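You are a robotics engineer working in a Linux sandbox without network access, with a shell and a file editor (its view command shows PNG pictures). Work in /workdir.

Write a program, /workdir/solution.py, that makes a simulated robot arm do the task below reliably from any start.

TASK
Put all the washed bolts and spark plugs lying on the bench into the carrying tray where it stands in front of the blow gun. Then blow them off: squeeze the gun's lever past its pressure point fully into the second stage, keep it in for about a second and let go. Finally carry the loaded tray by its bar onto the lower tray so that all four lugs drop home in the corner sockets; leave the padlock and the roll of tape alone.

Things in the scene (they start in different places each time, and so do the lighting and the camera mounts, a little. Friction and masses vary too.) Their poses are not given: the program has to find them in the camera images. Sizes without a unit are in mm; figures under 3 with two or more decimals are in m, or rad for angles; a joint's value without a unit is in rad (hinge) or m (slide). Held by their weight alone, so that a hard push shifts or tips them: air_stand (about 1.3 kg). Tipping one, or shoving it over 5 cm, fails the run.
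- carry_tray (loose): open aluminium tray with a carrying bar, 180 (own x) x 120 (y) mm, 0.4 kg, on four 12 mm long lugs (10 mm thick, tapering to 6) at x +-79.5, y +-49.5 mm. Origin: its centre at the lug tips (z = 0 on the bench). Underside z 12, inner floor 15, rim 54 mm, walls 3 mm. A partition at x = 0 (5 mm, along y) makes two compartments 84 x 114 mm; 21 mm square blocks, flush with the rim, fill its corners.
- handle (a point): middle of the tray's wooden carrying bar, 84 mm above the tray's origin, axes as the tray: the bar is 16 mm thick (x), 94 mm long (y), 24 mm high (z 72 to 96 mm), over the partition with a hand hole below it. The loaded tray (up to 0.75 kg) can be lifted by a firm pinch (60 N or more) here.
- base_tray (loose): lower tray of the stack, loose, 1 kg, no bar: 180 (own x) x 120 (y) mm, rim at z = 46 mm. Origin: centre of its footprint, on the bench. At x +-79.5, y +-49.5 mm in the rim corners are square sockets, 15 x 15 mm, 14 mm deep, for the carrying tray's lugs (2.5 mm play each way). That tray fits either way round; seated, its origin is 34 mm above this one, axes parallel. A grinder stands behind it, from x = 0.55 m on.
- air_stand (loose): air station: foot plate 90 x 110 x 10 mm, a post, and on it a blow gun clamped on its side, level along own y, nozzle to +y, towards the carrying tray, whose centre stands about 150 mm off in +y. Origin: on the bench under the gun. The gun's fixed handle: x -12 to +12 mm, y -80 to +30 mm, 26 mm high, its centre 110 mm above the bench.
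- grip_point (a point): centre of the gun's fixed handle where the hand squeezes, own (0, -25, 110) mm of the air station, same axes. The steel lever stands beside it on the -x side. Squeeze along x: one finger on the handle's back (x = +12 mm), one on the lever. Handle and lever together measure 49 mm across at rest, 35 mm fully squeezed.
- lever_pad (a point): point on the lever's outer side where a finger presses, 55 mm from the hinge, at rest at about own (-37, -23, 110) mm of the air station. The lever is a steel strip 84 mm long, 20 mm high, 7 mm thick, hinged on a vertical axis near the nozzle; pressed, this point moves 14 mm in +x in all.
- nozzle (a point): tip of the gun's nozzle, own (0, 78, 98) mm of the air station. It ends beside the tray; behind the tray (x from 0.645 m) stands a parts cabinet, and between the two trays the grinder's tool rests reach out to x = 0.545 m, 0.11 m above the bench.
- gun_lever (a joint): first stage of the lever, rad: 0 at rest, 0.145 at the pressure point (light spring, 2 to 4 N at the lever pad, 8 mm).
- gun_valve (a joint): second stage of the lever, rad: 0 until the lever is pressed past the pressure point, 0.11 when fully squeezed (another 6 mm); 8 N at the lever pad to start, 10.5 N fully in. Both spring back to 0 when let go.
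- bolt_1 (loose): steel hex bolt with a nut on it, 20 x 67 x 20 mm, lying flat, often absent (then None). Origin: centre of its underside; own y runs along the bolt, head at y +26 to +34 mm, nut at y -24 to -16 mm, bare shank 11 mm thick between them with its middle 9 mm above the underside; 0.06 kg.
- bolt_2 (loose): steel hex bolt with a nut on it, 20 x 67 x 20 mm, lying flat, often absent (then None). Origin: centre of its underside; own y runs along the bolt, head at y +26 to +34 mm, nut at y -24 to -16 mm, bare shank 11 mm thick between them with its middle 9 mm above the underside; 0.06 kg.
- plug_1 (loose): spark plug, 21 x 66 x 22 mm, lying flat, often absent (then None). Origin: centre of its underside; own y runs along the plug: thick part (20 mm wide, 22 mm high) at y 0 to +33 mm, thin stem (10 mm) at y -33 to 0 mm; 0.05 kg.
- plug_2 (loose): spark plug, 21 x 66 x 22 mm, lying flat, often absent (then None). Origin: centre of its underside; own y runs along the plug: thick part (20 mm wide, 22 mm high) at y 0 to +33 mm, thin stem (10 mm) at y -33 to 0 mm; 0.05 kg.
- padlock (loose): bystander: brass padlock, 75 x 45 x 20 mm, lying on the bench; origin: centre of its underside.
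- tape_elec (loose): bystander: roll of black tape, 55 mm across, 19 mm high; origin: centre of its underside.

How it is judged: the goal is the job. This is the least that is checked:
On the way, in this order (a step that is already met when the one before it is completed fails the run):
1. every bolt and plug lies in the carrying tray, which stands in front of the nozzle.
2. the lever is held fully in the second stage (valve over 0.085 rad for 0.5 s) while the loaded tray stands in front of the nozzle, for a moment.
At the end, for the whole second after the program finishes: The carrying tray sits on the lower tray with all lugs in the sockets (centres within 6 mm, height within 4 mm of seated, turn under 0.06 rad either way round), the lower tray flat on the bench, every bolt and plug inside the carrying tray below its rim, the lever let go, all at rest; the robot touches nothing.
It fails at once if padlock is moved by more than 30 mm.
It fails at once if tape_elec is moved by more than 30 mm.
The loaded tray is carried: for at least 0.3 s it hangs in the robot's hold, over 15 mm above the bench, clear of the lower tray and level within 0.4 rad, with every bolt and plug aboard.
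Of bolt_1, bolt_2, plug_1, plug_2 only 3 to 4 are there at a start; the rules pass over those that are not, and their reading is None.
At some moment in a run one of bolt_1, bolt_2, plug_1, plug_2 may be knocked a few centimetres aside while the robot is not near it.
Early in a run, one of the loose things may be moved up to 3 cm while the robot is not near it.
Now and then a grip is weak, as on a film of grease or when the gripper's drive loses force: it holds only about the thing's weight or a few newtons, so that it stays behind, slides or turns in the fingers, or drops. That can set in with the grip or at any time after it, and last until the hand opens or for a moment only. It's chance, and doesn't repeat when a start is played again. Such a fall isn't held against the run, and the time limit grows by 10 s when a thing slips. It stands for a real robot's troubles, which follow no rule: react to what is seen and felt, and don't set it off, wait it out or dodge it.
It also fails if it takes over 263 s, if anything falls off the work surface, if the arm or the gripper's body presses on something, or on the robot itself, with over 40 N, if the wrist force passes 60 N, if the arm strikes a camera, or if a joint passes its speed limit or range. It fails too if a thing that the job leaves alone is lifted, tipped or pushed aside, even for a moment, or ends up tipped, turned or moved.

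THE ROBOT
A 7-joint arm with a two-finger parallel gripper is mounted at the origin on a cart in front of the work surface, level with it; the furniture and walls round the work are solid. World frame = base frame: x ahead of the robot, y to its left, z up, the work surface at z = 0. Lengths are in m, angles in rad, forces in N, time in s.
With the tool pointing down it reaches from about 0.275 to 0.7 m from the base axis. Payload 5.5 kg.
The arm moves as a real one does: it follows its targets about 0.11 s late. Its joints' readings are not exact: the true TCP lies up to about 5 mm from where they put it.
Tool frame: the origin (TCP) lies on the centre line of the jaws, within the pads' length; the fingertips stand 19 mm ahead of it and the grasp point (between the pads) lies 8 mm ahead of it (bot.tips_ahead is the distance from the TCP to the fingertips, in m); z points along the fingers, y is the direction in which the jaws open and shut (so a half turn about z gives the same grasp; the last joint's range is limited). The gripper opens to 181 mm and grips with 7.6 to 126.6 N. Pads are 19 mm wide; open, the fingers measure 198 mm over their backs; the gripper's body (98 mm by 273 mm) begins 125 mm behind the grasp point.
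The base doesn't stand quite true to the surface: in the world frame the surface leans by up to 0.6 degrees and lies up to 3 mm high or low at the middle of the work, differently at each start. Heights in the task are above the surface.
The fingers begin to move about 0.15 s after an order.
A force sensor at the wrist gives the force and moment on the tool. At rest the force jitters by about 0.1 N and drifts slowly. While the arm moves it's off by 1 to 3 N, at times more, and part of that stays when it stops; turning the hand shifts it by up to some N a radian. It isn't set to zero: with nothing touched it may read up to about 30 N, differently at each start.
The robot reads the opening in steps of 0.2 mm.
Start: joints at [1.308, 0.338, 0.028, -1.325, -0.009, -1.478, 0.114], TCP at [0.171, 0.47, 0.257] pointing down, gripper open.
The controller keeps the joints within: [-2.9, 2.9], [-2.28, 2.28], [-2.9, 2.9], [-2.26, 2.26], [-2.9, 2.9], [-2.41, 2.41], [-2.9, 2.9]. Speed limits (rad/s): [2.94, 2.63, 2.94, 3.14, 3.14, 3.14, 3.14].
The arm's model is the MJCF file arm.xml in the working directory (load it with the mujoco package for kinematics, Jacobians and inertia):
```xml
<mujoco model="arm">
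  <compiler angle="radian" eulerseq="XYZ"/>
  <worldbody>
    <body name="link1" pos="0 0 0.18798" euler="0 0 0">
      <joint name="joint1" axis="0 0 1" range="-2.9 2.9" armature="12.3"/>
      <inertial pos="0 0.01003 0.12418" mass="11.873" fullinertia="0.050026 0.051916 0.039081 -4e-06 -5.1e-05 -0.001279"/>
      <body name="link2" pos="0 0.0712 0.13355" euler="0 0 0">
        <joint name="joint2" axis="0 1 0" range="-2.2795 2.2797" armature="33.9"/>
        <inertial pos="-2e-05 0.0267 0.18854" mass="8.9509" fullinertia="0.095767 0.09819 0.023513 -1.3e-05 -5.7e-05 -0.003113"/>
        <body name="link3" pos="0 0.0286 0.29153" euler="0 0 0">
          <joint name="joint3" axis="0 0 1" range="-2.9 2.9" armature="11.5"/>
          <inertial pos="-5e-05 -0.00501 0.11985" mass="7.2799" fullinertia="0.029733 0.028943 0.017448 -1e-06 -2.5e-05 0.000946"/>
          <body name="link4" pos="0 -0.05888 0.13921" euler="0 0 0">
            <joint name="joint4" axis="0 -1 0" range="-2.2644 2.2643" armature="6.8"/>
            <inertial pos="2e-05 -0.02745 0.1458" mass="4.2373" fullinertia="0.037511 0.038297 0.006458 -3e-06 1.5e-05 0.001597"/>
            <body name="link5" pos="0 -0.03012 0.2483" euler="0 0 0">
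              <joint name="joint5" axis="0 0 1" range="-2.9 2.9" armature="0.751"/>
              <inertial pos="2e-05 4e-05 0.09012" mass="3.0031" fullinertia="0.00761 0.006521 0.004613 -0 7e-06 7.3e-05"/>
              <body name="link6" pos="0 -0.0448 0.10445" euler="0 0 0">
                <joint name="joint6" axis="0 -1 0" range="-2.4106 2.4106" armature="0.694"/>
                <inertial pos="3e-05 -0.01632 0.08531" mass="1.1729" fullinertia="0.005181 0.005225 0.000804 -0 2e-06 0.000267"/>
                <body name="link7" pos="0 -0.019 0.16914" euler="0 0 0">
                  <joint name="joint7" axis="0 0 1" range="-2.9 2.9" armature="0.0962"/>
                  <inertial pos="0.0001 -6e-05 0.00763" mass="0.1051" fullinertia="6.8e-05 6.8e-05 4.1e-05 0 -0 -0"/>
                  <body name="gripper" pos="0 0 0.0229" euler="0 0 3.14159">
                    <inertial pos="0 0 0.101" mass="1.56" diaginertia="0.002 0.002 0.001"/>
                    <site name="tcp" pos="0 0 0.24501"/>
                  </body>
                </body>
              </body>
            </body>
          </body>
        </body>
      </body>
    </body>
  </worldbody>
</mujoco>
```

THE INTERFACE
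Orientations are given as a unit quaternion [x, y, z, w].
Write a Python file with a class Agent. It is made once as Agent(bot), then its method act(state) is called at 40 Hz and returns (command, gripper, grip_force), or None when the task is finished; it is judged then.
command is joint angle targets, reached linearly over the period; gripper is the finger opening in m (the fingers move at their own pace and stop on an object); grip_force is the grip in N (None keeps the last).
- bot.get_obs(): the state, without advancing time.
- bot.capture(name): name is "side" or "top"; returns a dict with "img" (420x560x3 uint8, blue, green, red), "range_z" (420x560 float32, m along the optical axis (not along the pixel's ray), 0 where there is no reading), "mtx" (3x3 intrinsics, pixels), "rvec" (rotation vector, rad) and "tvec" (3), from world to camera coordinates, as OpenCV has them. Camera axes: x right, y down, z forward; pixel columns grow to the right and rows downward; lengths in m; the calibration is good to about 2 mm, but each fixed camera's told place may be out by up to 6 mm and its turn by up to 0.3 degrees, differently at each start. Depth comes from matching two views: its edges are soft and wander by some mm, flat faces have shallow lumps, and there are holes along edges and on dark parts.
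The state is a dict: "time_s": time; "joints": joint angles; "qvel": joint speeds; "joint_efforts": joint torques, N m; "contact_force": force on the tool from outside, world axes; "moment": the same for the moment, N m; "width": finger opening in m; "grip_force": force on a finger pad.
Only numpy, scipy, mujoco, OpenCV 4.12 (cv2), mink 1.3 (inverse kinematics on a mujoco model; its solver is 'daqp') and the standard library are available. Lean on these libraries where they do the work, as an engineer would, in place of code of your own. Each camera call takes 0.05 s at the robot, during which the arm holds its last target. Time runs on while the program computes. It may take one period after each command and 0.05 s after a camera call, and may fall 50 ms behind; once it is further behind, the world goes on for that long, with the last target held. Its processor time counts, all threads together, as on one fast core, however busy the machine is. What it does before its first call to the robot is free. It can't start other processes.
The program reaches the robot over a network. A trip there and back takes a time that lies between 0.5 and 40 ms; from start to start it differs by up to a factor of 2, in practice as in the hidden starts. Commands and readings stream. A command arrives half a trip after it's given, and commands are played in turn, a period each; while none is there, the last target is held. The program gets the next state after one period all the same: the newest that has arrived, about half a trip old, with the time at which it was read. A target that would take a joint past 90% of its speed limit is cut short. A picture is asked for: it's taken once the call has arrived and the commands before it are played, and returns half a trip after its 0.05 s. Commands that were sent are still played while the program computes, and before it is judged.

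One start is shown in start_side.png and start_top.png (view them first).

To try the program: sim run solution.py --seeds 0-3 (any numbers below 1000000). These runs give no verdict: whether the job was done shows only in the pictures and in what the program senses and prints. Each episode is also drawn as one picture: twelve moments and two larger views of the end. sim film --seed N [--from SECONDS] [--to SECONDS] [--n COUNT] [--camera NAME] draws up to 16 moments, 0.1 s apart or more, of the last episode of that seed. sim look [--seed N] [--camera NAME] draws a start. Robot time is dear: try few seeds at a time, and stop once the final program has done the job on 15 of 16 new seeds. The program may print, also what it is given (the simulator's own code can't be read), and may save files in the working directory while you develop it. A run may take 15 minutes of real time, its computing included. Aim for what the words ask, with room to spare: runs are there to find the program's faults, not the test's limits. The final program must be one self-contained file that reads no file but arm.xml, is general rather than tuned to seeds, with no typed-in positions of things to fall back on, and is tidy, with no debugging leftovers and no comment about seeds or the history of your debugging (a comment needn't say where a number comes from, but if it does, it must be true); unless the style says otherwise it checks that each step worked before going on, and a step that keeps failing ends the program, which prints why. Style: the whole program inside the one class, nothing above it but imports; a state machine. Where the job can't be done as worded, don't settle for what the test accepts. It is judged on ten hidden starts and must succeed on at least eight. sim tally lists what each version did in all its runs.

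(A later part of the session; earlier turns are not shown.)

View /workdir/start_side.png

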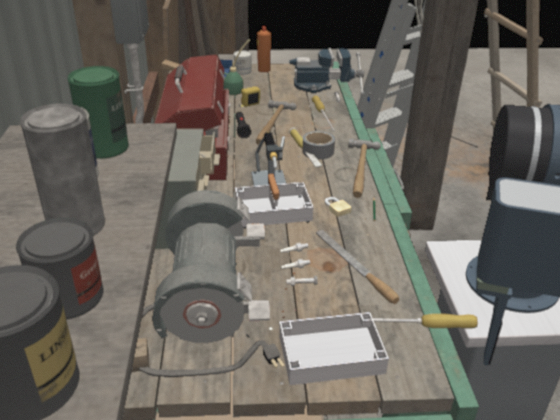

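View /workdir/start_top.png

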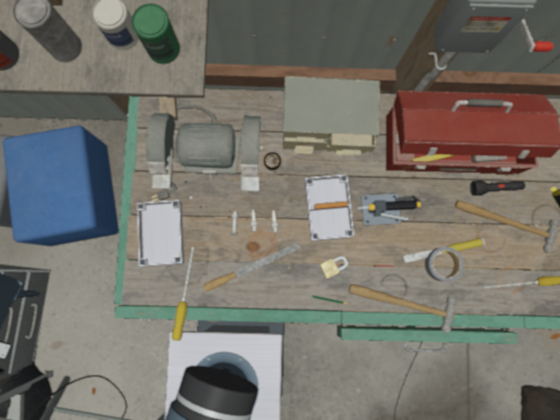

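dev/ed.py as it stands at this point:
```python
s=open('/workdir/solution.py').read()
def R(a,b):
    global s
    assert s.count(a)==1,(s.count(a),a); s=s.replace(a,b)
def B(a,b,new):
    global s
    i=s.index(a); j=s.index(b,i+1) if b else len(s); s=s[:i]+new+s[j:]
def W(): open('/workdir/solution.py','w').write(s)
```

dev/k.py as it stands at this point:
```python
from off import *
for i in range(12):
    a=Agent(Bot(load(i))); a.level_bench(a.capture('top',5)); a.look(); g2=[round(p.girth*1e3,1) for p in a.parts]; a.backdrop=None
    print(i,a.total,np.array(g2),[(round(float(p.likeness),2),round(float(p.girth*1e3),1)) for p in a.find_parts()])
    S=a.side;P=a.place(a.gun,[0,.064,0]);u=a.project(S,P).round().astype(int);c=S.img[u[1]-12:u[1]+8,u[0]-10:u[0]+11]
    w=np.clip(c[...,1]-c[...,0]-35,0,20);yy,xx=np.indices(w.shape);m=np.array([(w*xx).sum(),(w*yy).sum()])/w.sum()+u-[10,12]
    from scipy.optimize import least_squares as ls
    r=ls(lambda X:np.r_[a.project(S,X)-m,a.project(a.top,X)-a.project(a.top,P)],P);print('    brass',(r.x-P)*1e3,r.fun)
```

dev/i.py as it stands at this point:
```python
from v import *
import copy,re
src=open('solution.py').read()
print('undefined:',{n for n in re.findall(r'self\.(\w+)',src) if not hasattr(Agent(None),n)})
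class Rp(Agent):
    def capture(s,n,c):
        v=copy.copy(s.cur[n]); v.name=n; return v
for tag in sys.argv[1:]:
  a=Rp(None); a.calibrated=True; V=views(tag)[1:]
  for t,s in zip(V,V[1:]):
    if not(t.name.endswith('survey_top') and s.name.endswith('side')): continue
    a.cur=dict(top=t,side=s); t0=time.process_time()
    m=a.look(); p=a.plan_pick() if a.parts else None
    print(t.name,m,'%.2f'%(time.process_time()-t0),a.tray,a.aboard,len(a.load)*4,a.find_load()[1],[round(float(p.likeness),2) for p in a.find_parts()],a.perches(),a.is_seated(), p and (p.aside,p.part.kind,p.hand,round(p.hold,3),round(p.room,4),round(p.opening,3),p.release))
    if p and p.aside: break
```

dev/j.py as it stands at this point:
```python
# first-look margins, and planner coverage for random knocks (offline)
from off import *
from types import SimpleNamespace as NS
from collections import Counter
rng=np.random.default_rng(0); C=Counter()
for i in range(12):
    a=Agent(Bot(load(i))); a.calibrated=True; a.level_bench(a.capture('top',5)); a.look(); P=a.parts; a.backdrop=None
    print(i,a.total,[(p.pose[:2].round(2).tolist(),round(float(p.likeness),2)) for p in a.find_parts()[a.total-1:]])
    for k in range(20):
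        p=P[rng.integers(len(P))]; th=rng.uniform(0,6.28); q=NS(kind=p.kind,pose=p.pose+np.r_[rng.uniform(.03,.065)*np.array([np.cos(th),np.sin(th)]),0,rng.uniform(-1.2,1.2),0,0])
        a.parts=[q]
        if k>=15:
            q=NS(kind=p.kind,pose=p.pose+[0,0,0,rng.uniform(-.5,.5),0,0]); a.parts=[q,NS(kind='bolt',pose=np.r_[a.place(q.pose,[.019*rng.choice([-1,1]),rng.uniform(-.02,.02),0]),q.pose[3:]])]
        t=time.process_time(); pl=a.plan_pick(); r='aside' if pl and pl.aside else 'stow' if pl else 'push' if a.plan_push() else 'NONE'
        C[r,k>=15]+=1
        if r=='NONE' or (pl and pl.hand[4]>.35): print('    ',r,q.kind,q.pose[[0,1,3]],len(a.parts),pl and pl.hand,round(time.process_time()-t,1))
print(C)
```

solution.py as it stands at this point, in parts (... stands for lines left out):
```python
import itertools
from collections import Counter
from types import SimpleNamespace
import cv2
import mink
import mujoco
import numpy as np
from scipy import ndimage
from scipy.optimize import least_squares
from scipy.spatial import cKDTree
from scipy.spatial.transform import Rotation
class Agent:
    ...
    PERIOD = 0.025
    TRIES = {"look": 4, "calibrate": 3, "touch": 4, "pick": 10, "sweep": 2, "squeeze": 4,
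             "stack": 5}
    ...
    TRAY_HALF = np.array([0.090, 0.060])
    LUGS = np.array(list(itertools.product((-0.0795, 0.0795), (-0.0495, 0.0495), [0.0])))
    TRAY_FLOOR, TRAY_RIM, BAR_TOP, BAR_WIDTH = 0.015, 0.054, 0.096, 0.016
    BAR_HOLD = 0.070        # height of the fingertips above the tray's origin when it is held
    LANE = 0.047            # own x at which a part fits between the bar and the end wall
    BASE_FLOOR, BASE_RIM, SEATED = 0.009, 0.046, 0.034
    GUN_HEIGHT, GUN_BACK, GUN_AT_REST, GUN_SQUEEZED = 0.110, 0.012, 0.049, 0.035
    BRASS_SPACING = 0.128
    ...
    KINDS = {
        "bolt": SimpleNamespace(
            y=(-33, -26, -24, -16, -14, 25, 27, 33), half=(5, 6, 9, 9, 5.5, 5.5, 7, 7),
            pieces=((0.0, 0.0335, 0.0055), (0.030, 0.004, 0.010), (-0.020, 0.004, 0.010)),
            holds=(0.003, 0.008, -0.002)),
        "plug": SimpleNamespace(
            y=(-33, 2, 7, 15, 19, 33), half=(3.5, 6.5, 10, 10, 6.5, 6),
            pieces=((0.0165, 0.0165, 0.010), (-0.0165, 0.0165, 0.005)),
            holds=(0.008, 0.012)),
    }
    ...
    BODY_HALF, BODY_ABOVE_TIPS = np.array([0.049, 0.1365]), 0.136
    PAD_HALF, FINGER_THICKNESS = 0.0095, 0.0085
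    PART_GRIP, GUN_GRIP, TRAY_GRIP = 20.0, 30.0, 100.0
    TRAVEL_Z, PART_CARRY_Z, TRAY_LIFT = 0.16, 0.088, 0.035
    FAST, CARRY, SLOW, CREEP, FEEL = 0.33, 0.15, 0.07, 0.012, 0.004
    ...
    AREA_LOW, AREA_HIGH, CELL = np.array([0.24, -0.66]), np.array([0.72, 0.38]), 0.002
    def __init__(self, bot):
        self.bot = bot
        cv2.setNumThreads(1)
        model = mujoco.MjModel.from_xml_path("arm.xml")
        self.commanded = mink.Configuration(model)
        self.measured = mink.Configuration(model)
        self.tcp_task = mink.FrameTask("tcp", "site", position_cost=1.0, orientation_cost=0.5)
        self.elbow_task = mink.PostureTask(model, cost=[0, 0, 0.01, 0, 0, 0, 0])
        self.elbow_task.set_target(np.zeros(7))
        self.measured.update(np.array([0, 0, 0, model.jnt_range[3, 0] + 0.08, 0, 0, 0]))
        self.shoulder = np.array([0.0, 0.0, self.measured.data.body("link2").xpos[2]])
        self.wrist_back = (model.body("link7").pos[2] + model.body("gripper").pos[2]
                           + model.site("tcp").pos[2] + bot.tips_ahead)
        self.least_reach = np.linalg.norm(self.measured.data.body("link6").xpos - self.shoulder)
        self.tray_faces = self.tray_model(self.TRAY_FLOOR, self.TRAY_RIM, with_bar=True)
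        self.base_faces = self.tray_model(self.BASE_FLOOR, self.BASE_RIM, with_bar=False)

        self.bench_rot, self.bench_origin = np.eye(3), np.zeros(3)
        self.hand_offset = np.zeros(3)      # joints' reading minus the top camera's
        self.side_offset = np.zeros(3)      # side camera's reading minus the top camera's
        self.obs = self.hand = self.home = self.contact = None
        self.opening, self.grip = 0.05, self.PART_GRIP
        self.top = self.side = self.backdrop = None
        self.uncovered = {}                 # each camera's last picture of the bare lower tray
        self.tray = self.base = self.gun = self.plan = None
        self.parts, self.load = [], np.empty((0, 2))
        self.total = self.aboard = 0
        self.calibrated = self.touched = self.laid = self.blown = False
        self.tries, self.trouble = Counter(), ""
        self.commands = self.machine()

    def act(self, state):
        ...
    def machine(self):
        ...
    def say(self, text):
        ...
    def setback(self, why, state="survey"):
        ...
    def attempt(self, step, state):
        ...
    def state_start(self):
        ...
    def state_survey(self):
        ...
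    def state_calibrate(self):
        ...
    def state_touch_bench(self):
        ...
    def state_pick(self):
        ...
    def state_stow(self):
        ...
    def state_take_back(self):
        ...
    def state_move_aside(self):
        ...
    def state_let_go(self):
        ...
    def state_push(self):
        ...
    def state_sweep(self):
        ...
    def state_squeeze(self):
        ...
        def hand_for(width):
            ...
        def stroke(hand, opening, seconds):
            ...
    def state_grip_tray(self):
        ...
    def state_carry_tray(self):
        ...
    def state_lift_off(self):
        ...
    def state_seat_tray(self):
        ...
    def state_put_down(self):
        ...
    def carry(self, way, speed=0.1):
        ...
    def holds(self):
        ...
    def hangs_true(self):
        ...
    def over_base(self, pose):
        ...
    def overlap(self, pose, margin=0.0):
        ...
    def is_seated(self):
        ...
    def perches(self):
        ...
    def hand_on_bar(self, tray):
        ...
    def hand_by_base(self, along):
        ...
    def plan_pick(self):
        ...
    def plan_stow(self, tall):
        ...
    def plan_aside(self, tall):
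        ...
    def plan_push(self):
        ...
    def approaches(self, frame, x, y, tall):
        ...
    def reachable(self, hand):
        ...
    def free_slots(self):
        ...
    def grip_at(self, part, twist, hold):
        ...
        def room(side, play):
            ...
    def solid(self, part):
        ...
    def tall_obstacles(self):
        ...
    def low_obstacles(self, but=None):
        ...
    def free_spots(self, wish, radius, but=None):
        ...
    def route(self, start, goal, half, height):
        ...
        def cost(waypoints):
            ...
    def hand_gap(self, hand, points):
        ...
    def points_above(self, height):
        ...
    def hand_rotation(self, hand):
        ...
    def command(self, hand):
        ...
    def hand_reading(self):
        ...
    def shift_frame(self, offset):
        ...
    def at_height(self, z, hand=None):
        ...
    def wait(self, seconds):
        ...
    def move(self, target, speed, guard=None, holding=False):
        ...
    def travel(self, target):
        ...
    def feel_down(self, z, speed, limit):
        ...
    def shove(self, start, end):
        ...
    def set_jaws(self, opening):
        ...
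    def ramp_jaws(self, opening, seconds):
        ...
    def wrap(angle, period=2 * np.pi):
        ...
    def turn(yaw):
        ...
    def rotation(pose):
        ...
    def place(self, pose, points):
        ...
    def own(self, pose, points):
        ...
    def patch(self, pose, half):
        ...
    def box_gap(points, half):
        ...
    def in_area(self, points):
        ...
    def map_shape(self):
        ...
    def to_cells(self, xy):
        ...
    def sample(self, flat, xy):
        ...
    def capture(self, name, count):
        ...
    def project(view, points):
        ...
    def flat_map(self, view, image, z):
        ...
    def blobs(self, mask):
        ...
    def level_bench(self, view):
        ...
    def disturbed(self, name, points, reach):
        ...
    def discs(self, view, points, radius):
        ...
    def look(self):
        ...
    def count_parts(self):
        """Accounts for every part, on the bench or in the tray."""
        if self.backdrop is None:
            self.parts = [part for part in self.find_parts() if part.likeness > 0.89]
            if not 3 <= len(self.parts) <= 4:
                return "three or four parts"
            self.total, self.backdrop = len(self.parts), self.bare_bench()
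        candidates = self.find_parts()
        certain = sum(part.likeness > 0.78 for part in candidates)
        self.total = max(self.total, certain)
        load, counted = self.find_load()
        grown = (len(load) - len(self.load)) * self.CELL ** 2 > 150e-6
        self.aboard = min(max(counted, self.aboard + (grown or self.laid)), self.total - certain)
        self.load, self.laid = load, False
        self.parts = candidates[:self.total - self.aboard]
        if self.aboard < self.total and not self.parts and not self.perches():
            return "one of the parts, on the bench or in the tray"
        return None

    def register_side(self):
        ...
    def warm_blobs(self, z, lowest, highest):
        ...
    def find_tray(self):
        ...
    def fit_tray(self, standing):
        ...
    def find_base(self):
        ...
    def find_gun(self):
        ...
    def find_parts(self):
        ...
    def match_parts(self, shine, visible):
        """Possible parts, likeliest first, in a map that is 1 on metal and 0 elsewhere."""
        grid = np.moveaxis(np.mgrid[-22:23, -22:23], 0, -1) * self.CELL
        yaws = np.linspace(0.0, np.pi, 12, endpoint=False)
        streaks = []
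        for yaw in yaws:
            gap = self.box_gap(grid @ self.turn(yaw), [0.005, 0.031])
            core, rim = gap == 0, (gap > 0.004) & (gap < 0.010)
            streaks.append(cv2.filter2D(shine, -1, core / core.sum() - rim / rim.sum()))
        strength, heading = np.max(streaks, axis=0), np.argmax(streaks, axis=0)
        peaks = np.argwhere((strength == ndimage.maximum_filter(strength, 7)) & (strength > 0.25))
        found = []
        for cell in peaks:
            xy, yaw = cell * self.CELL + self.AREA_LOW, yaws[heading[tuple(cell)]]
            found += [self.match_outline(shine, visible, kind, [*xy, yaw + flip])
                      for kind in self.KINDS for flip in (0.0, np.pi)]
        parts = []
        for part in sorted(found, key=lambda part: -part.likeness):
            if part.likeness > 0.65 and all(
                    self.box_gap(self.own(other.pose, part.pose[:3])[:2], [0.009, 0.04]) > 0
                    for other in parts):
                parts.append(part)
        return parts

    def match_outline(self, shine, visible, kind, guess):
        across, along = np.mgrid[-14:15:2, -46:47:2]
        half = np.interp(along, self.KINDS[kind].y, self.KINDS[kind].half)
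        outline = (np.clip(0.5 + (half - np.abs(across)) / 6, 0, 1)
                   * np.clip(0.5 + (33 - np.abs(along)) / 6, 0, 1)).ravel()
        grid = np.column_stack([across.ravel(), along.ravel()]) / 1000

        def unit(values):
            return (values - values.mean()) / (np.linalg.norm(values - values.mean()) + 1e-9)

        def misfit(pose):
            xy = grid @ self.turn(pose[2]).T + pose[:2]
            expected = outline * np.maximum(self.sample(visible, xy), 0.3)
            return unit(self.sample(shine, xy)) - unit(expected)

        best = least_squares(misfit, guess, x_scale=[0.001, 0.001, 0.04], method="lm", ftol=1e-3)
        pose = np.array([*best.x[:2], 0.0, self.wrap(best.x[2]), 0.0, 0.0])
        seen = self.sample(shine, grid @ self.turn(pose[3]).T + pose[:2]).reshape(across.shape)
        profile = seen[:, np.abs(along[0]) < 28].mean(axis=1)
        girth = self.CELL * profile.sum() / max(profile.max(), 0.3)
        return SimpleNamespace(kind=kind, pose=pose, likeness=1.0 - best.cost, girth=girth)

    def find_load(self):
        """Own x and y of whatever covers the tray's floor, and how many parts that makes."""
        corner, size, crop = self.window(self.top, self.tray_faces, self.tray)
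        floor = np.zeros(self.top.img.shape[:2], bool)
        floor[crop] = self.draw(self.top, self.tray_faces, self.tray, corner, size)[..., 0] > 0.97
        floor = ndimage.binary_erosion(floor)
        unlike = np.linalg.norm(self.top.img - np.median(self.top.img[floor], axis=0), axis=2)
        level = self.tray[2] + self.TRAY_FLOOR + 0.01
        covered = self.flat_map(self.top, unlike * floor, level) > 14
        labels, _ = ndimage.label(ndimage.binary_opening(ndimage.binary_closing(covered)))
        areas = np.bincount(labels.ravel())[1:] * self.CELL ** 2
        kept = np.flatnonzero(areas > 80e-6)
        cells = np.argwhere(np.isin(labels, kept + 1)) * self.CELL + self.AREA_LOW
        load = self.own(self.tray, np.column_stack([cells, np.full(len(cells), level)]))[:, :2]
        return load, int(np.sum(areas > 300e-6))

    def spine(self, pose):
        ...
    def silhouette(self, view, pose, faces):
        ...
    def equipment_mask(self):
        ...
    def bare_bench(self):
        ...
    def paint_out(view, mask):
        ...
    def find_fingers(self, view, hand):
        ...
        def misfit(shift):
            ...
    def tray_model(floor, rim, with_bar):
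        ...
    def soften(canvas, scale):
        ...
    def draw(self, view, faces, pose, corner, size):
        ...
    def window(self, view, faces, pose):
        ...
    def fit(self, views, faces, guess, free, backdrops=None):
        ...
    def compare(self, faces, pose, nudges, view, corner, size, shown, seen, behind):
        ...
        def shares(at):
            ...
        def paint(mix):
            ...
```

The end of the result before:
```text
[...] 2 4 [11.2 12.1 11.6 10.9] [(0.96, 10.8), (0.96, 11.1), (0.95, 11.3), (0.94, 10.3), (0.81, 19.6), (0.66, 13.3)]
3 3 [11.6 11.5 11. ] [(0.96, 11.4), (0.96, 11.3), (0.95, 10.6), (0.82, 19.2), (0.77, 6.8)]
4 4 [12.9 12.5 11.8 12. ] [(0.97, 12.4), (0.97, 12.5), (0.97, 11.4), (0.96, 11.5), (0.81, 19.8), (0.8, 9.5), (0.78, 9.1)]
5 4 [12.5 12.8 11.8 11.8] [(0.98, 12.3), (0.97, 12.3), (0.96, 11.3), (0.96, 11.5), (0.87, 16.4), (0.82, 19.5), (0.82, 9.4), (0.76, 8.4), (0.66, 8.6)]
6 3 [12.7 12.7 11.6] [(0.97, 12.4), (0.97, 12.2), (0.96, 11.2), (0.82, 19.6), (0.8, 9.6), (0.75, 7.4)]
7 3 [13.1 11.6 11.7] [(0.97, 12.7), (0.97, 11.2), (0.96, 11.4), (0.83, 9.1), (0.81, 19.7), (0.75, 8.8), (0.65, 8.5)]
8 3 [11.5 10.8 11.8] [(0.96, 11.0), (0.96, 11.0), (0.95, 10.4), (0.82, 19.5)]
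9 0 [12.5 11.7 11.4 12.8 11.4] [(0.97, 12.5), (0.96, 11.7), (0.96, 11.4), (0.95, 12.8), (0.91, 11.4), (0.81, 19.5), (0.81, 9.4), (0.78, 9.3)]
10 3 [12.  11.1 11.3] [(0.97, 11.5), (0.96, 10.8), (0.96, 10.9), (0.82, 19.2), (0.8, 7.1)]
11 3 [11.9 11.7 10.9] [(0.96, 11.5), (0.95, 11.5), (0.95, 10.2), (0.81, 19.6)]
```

```bash
cd /workdir/dev; cat > p7.py <<'E'
from ed import *
B("        seen = self.sample(shine, grid @ self.turn(pose[3])","\n    def find_load",'''        xy = grid @ self.turn(pose[3]).T + pose[:2]
        brightness, in_sight = (np.average(self.sample(layer, xy), weights=outline)
                                for layer in (shine, visible))
        return SimpleNamespace(kind=kind, pose=pose, likeness=(1.0 - best.cost) * (in_sight > 0.6),
                               brightness=brightness / max(in_sight, 0.8))
''')
R("if part.likeness > 0.65 and all(","if part.likeness > 0.68 and part.brightness > self.least_brightness and all(")
B("            self.parts = [part for part in self.find_parts()","        candidates = self",'''            found = self.find_parts()
            self.parts = [part for part in found
                          if part.likeness > 0.89 and part.brightness > 0.6 * found[0].brightness]
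            if not 3 <= len(self.parts) <= 4:
                return "three or four parts"
            self.total, self.backdrop = len(self.parts), self.bare_bench()
            self.least_brightness = 0.75 * min(part.brightness for part in self.parts)
''')
R("        self.total = self.aboard = 0\n","        self.total = self.aboard = 0\n        self.least_brightness = 0.0\n")
R("self.total = max(self.total, certain)","self.total = max(self.total, min(certain, 4))")
W()
E
python p7.py; cd ..; export OMP_NUM_THREADS=1 OPENBLAS_NUM_THREADS=1; sed -i 's/girth\*1e3/brightness*100/g' dev/k.py; sed -i 's/Agent(None)/Agent(Bot(None))/; s/Rp(None)/Rp(Bot(None))/' dev/*.py; python dev/k.py | grep -v brass; python dev/i.py; python dev/j.py | grep -e NONE -e Counter; python dev/mk.py;  sim run dev/dbg.py --seeds 1,3,4 | cut -c1-260
```

```text
0 3 [44.4 41.3 42.2] [(0.97, 43.3), (0.97, 40.1), (0.96, 41.6), (0.81, 59.2)]
1 4 [47.2 45.9 41.5 41.1] [(0.97, 45.8), (0.97, 46.2), (0.96, 40.6), (0.95, 40.3), (0.82, 63.7)]
2 4 [41.2 44.7 42.6 38.7] [(0.96, 39.5), (0.96, 41.2), (0.95, 42.4), (0.94, 37.3), (0.81, 59.0)]
3 3 [40.8 40.1 38.3] [(0.96, 39.7), (0.96, 40.3), (0.95, 37.3), (0.82, 60.9)]
4 4 [53.4 51.8 48.9 48.6] [(0.97, 51.3), (0.97, 51.7), (0.97, 48.2), (0.96, 47.5), (0.81, 63.2)]
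5 4 [52.4 52.8 47.6 48.3] [(0.98, 51.7), (0.97, 51.8), (0.96, 46.4), (0.96, 47.7), (0.82, 62.7)]
6 3 [49.9 49.9 44.8] [(0.97, 48.9), (0.97, 48.6), (0.96, 43.6), (0.82, 59.8)]
7 3 [55.  48.8 48.8] [(0.97, 53.6), (0.97, 47.5), (0.96, 48.0), (0.81, 63.7)]
8 3 [40.  38.3 43.1] [(0.96, 38.4), (0.96, 41.4), (0.95, 36.5), (0.82, 59.9)]
9 4 [51.4 48.9 52.7 48.1] [(0.97, 50.8), (0.96, 47.6), (0.96, 46.8), (0.95, 52.1), (0.81, 63.1)]
10 3 [39.6 37.2 37.4] [(0.97, 38.4), (0.96, 36.2), (0.96, 36.2), (0.82, 58.9)]
11 3 [46.8 46.3 40.1] [(0.96, 45.7), (0.95, 45.4), (0.95, 38.5), (0.81, 60.8)]
undefined: set()
     NONE bolt [0.542  0.0443 2.4073] 1 None 0.2
     NONE bolt [0.5361 0.0647 0.472 ] 1 None 0.2
Counter({('stow', False): 156, ('aside', True): 53, ('aside', False): 21, ('push', True): 7, ('NONE', False): 2, ('push', False): 1})
seed 1: ran (174.8 s, 6.75 s of it while the program computed)
  peaks (forces smoothed over 0.04 s; joint_speed as a share of its limit): {'wrist_N': 14.63, 'joint_speed': 0.86}
  printed:
    TAG r45420
    [  2.4 s] survey -> calibrate aboard 0/4 area 0 tray [ 0.5219 -0.2804  0.      0.0307  0.      0.    ] base [ 0.4205  0.1849 -0.0937] gun [ 0.507  -0.4477  0.0146] [('plug', [0.477, -0.071, 1.45], 0.97), ('plug', [0.453, -0.125, 1.429], 0.97), ('bolt', [0.
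    [ 14.7 s] touch_bench -> survey [ 0.0062 -0.0056 -0.0016]
    [ 19.4 s] survey -> pick aboard 0/4 area 0 tray [ 0.5219 -0.2804  0.      0.0306  0.      0.    ] base [ 0.4205  0.1849 -0.0937] gun [ 0.507  -0.4478  0.014 ] [('plug', [0.477, -0.071, 1.458], 0.97), ('plug', [0.453, -0.125, 1.429], 0.97), ('bolt', [0.482,
    [ 26.2 s] pick -> stow bolt [0.4788 0.0548 0.0025 0.0568 0.    ] to [ 0.044 -0.02   0.019] sc 0.049 w 0.0103
    [ 41.0 s] survey -> pick aboard 1/4 area 748 tray [ 0.5219 -0.2805  0.      0.0309  0.      0.    ] base [ 0.4205  0.1849 -0.0936] gun [ 0.507  -0.4478  0.014 ] [('plug', [0.453, -0.125, 1.426], 0.97), ('plug', [0.452, -0.009, 1.297], 0.85), ('bolt', [0.46
    [ 48.0 s] pick -> stow plug [ 0.4447 -0.1234  0.0025 -0.1448  0.    ] to [-0.055 -0.02   0.019] sc 0.047 w 0.0199
    [ 61.0 s] survey -> pick aboard 2/4 area 1612 tray [ 0.5191 -0.2801  0.      0.0141  0.      0.    ] base [ 0.4205  0.1849 -0.0937] gun [ 0.507  -0.4478  0.014 ] [('plug', [0.452, -0.009, 1.298], 0.85), ('bolt', [0.467, 0.007, 1.244], 0.82)]
    [ 67.8 s] the jaws did not close on the plug
    [ 67.8 s] pick -> let_go plug [ 0.4501 -0.0143  0.0068  1.298   0.45  ] to [-0.1167  0.2324  0.0078] sc 0.016 w 0.0319
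    [ 72.5 s] survey -> pick aboard 2/4 area 1600 tray [ 0.5191 -0.2801  0.      0.0141  0.      0.    ] base [ 0.4205  0.1849 -0.0936] gun [ 0.507  -0.4477  0.0146] [('plug', [0.467, -0.006, 1.516], 0.82), ('bolt', [0.469, 0.013, 1.461], 0.78)]
    [ 72.5 s] no part on the bench can be gripped as it lies
    [ 85.0 s] survey -> pick aboard 2/4 area 1604 tray [ 0.5191 -0.2801  0.      0.014   0.      0.    ] base [ 0.4205  0.1849 -0.0937] gun [ 0.507  -0.4478  0.014 ] [('plug', [0.467, -0.009, 1.549], 0.96), ('bolt', [0.404, 0.022, 1.315], 0.95)]
    [ 91.8 s] pick -> stow plug [ 0.4588 -0.0086  0.0025 -0.022   0.    ] to [0.039 0.024 0.019] sc 0.045 w 0.0199
    [106.2 s] survey -> pick aboard 3/4 area 2268 tray [ 0.5191 -0.2801  0.      0.0135  0.      0.    ] base [ 0.4205  0.1849 -0.0937] gun [ 0.507  -0.4477  0.0146] [('bolt', [0.404, 0.021, 1.301], 0.96)]
    [113.1 s] pick -> stow bolt [ 0.401   0.0222  0.0025 -0.2701  0.    ] to [-0.05   0.024  0.019] sc 0.045 w 0.0103
    [126.5 s] survey -> squeeze aboard 4/4 area 3076 tray [ 0.5191 -0.2801  0.      0.0136  0.      0.    ] base [ 0.4205  0.1849 -0.0938] gun [ 0.507  -0.4478  0.014 ] []
    [142.9 s] survey -> grip_tray aboard 4/4 area 3104 tray [ 0.5191 -0.2801  0.      0.0137  0.      0.    ] base [ 0.4205  0.1849 -0.0937] gun [ 0.5043 -0.4482  0.0242] []
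    [151.0 s]    held: at [ 0.5157 -0.2797  0.0399] slip [ 0.0033 -0.0017 -0.0045  0.0007  0.0187] pitch 0.008 q 0.901
    [153.4 s]    held: at [ 0.4209 -0.154   0.0405] slip [ 0.0027 -0.001  -0.0058 -0.0016  0.0171] pitch 0.005 q 0.913
    [156.4 s]    held: at [0.4041 0.0316 0.0388] slip [ 0.002   0.003  -0.0037  0.0001  0.0183] pitch 0.005 q 0.954
    [157.7 s]    held: at [0.4039 0.0314 0.0673] slip [ 0.0026  0.0028 -0.0028 -0.0004  0.0235] pitch 0.002 q 0.954
    [160.2 s]    held: at [0.4192 0.1778 0.066 ] slip [ 0.0011  0.0053 -0.0019 -0.0005  0.0188] pitch 0.002 q 0.965
    [162.2 s]    held: at [0.4207 0.1874 0.0552] slip [ 0.0006  0.0044 -0.0032  0.0007  0.0118] pitch 0.003 q 0.960
    [163.2 s]    held: at [0.4197 0.1852 0.0531] slip [ 0.0011  0.0036 -0.0031 -0.0005  0.0147] pitch 0.004 q 0.962
    [168.7 s] put_down -> let_go contact [ 0.422   0.1891  0.1017  1.4774 -0.0004]
    [173.2 s] survey -> done aboard 4/4 area 3004 tray [ 0.4206  0.1835  0.0343 -0.0912 -0.0048  0.0028] base [ 0.4205  0.1849 -0.0937] gun [ 0.5043 -0.4482  0.025 ] []
    [173.2 s] job done
seed 3: ran (136.01 s, 5.88 s of it while the program computed)
  peaks (forces smoothed over 0.04 s; joint_speed as a share of its limit): {'wrist_N': 11.09, 'joint_speed': 0.68}
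  printed:
    TAG r10129
    [  2.5 s] survey -> calibrate aboard 0/3 area 0 tray [ 0.506  -0.3085  0.     -0.0318  0.      0.    ] base [ 0.422   0.1698 -0.0034] gun [ 0.5067 -0.4787  0.0342] [('plug', [0.454, -0.016, 1.488], 0.96), ('plug', [0.465, -0.139, 1.673], 0.96), ('bolt', [0
    [ 15.8 s] touch_bench -> survey [ 0.0025  0.0059 -0.0053]
    [ 20.6 s] survey -> pick aboard 0/3 area 0 tray [ 0.506  -0.3085  0.     -0.0317  0.      0.    ] base [ 0.422   0.1698 -0.0031] gun [ 0.5067 -0.4787  0.0342] [('plug', [0.454, -0.016, 1.484], 0.96), ('plug', [0.465, -0.139, 1.685], 0.96), ('bolt', [0.491,
    [ 27.3 s] pick -> stow plug [ 0.4461 -0.0159  0.0025 -0.0864  0.    ] to [ 0.039 -0.02   0.019] sc 0.049 w 0.0199
    [ 42.4 s] survey -> pick aboard 1/3 area 760 tray [ 0.506  -0.3085  0.     -0.0318  0.      0.    ] base [ 0.422   0.1698 -0.0033] gun [ 0.5067 -0.4787  0.0342] [('plug', [0.469, 0.004, 0.882], 0.96), ('bolt', [0.493, 0.042, 1.714], 0.92)]
    [ 49.1 s] pick -> stow bolt [0.4897 0.0428 0.0025 0.1428 0.    ] to [-0.05  -0.02   0.019] sc 0.049 w 0.0103
    [ 64.2 s] survey -> pick aboard 2/3 area 1896 tray [ 0.506  -0.3085  0.     -0.0316  0.      0.    ] base [ 0.4221  0.1698 -0.003 ] gun [ 0.5067 -0.4787  0.0342] [('plug', [0.465, -0.001, 1.023], 0.97)]
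    [ 71.4 s] pick -> stow plug [ 0.4582  0.0034  0.0025 -0.5479  0.    ] to [0.039 0.024 0.019] sc 0.045 w 0.0199
    [ 86.1 s] survey -> squeeze aboard 3/3 area 2548 tray [ 0.5061 -0.3085  0.     -0.0321  0.      0.    ] base [ 0.422   0.1698 -0.0033] gun [ 0.5067 -0.4787  0.0342] []
    [102.8 s] survey -> grip_tray aboard 3/3 area 2556 tray [ 0.5061 -0.3085  0.     -0.0321  0.      0.    ] base [ 0.422   0.1698 -0.0033] gun [ 0.5039 -0.4797  0.0541] []
    [111.0 s]    held: at [ 0.5026 -0.3096  0.0382] slip [ 0.004   0.0002 -0.0027 -0.0003  0.016 ] pitch 0.001 q 0.926
    [113.5 s]    held: at [ 0.4205 -0.1457  0.0371] slip [ 0.0039  0.0008 -0.0024 -0.0035  0.0147] pitch -0.008 q 0.931
    [116.0 s]    held: at [0.4187 0.017  0.0378] slip [ 0.0023  0.0012 -0.0033  0.0018  0.014 ] pitch -0.007 q 0.963
    [117.5 s]    held: at [0.4191 0.0166 0.066 ] slip [ 0.0027  0.002  -0.0016  0.0005  0.0163] pitch -0.002 q 0.959
    [120.2 s]    held: at [0.4207 0.1629 0.0631] slip [0.0016 0.0061 0.0009 0.0036 0.0154] pitch -0.005 q 0.968
    [122.0 s]    held: at [0.4238 0.173  0.0563] slip [ 0.0002  0.0032 -0.0012  0.0019  0.0124] pitch -0.008 q 0.970
    [123.1 s]    held: at [0.4197 0.1684 0.0523] slip [0.002  0.0042 0.0006 0.0007 0.0155] pitch -0.003 q 0.968
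    [124.1 s]    held: at [0.4231 0.1703 0.0556] slip [ 0.0014  0.0038 -0.0009 -0.0004  0.0142] pitch -0.006 q 0.969
    [129.8 s] put_down -> let_go contact [0.4241 0.1752 0.1047 1.568  0.    ]
    [134.4 s] survey -> done aboard 3/3 area 2696 tray [ 0.4229  0.1701  0.0342 -0.0034 -0.0066 -0.0055] base [ 0.422   0.1698 -0.0033] gun [ 0.5039 -0.4796  0.054 ] []
    [134.4 s] job done
seed 4: ran (166.74 s, 5.95 s of it while the program computed)
  peaks (forces smoothed over 0.04 s; joint_speed as a share of its limit): {'wrist_N': 28.29, 'joint_speed': 0.63}
  printed:
    TAG r08619
    [  2.4 s] survey -> calibrate aboard 0/4 area 0 tray [ 0.5495 -0.2948  0.     -0.1407  0.      0.    ] base [ 0.4241  0.1968 -0.0138] gun [ 0.5216 -0.4644 -0.0781] [('plug', [0.49, -0.066, 1.4], 0.97), ('plug', [0.462, -0.128, 1.755], 0.97), ('bolt', [0.47
    [ 10.5 s] something lies where the bench was bare
    [ 10.5 s] touch_bench -> survey [ 0.0063 -0.003   0.    ]
    [ 15.0 s] survey -> touch_bench aboard 0/4 area 0 tray [ 0.5495 -0.2948  0.     -0.1407  0.      0.    ] base [ 0.4241  0.1969 -0.0137] gun [ 0.5216 -0.4644 -0.0781] [('plug', [0.49, -0.066, 1.398], 0.97), ('plug', [0.462, -0.128, 1.755], 0.97), ('bolt', [
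    [ 19.2 s] something lies where the bench was bare
    [ 19.2 s] touch_bench -> survey [ 0.0063 -0.003   0.    ]
    [ 23.7 s] survey -> touch_bench aboard 0/4 area 0 tray [ 0.5495 -0.2948  0.     -0.1406  0.      0.    ] base [ 0.4241  0.1968 -0.0137] gun [ 0.5216 -0.4644 -0.0781] [('plug', [0.49, -0.066, 1.397], 0.97), ('plug', [0.462, -0.128, 1.753], 0.97), ('bolt', [
    [ 28.5 s] touch_bench -> survey [ 0.0063 -0.003   0.0138]
    [ 33.2 s] survey -> pick aboard 0/4 area 0 tray [ 0.5495 -0.2948  0.     -0.1406  0.      0.    ] base [ 0.4241  0.1969 -0.0137] gun [ 0.5216 -0.4644 -0.0781] [('plug', [0.49, -0.066, 1.399], 0.97), ('plug', [0.462, -0.128, 1.752], 0.97), ('bolt', [0.47, -
    [ 40.1 s] pick -> stow bolt [ 0.467  -0.0053  0.0025  0.0321  0.    ] to [-0.05  -0.02   0.019] sc 0.049 w 0.0103
    [ 54.8 s] survey -> pick aboard 1/4 area 1080 tray [ 0.5495 -0.2948  0.     -0.141   0.      0.    ] base [ 0.4241  0.1968 -0.0137] gun [ 0.5216 -0.4644 -0.0781] [('plug', [0.49, -0.066, 1.398], 0.97), ('plug', [0.462, -0.128, 1.755], 0.97), ('bolt', [0.47
    [ 61.6 s] pick -> stow plug [ 0.4816 -0.0645  0.0025 -0.1732  0.    ] to [ 0.039 -0.02   0.019] sc 0.049 w 0.0199
    [ 76.7 s] survey -> pick aboard 2/4 area 1516 tray [ 0.5496 -0.2949  0.     -0.1409  0.      0.    ] base [ 0.4242  0.1968 -0.0136] gun [ 0.5216 -0.4644 -0.0781] [('plug', [0.462, -0.128, 1.752], 0.97), ('bolt', [0.471, 0.066, 1.516], 0.96)]
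    [ 83.7 s] pick -> stow plug [ 0.4537 -0.1291  0.0025  0.1816  0.    ] to [0.039 0.02  0.019] sc 0.047 w 0.0199
    [ 97.3 s] survey -> pick aboard 3/4 area 1944 tray [ 0.5496 -0.2948  0.     -0.1407  0.      0.    ] base [ 0.4241  0.1968 -0.0136] gun [ 0.5216 -0.4644 -0.0781] [('bolt', [0.471, 0.066, 1.511], 0.96)]
    [104.0 s] pick -> stow bolt [ 0.4683  0.0665  0.0025 -0.0601  0.    ] to [-0.05   0.02   0.019] sc 0.045 w 0.0103
    [118.7 s] survey -> squeeze aboard 4/4 area 2780 tray [ 0.5496 -0.2948  0.     -0.141   0.      0.    ] base [ 0.4241  0.1968 -0.0137] gun [ 0.5216 -0.4644 -0.0781] []
    [135.4 s] survey -> grip_tray aboard 4/4 area 2820 tray [ 0.5497 -0.2948  0.     -0.1412  0.      0.    ] base [ 0.4241  0.1968 -0.0138] gun [ 0.5185 -0.4651 -0.0647] []
    [143.5 s]    held: at [ 0.5507 -0.293   0.0368] slip [-0.0018 -0.0038 -0.0017 -0.011   0.0198] pitch -0.001 q 0.937
    [146.2 s]    held: at [ 0.4213 -0.1942  0.0344] slip [-0.0002  0.0006  0.0004 -0.0118  0.0193] pitch -0.000 q 0.931
    [149.4 s]    held: at [0.4227 0.0464 0.0365] slip [-0.0006 -0.0003 -0.0015 -0.0021  0.0156] pitch 0.000 q 0.951
    [150.7 s]    held: at [0.4225 0.0467 0.0658] slip [-0.0007 -0.0005 -0.0014 -0.0048  0.0168] pitch 0.005 q 0.953
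    [153.1 s]    held: at [0.4256 0.1959 0.0668] slip [-0.0016 -0.0007 -0.0027 -0.0066  0.0144] pitch 0.003 q 0.961
    [154.8 s]    held: at [0.4242 0.197  0.054 ] slip [-0.0015 -0.0005 -0.0027 -0.0056  0.0132] pitch 0.001 q 0.960
    [160.2 s] put_down -> let_go contact [ 0.4227  0.1981  0.102   1.5523 -0.    ]
    [165.1 s] survey -> done aboard 4/4 area 3056 tray [ 0.4242  0.1984  0.0347 -0.0137 -0.0053 -0.0032] base [ 0.4241  0.1968 -0.0138] gun [ 0.5185 -0.4651 -0.0647] []
    [165.1 s] job done
seed 1 drawn, picture: /workdir/pics/film_26_1.png
seed 3 drawn, picture: /workdir/pics/film_26_3.png
seed 4 drawn, picture: /workdir/pics/film_26_4.png
3 run
```

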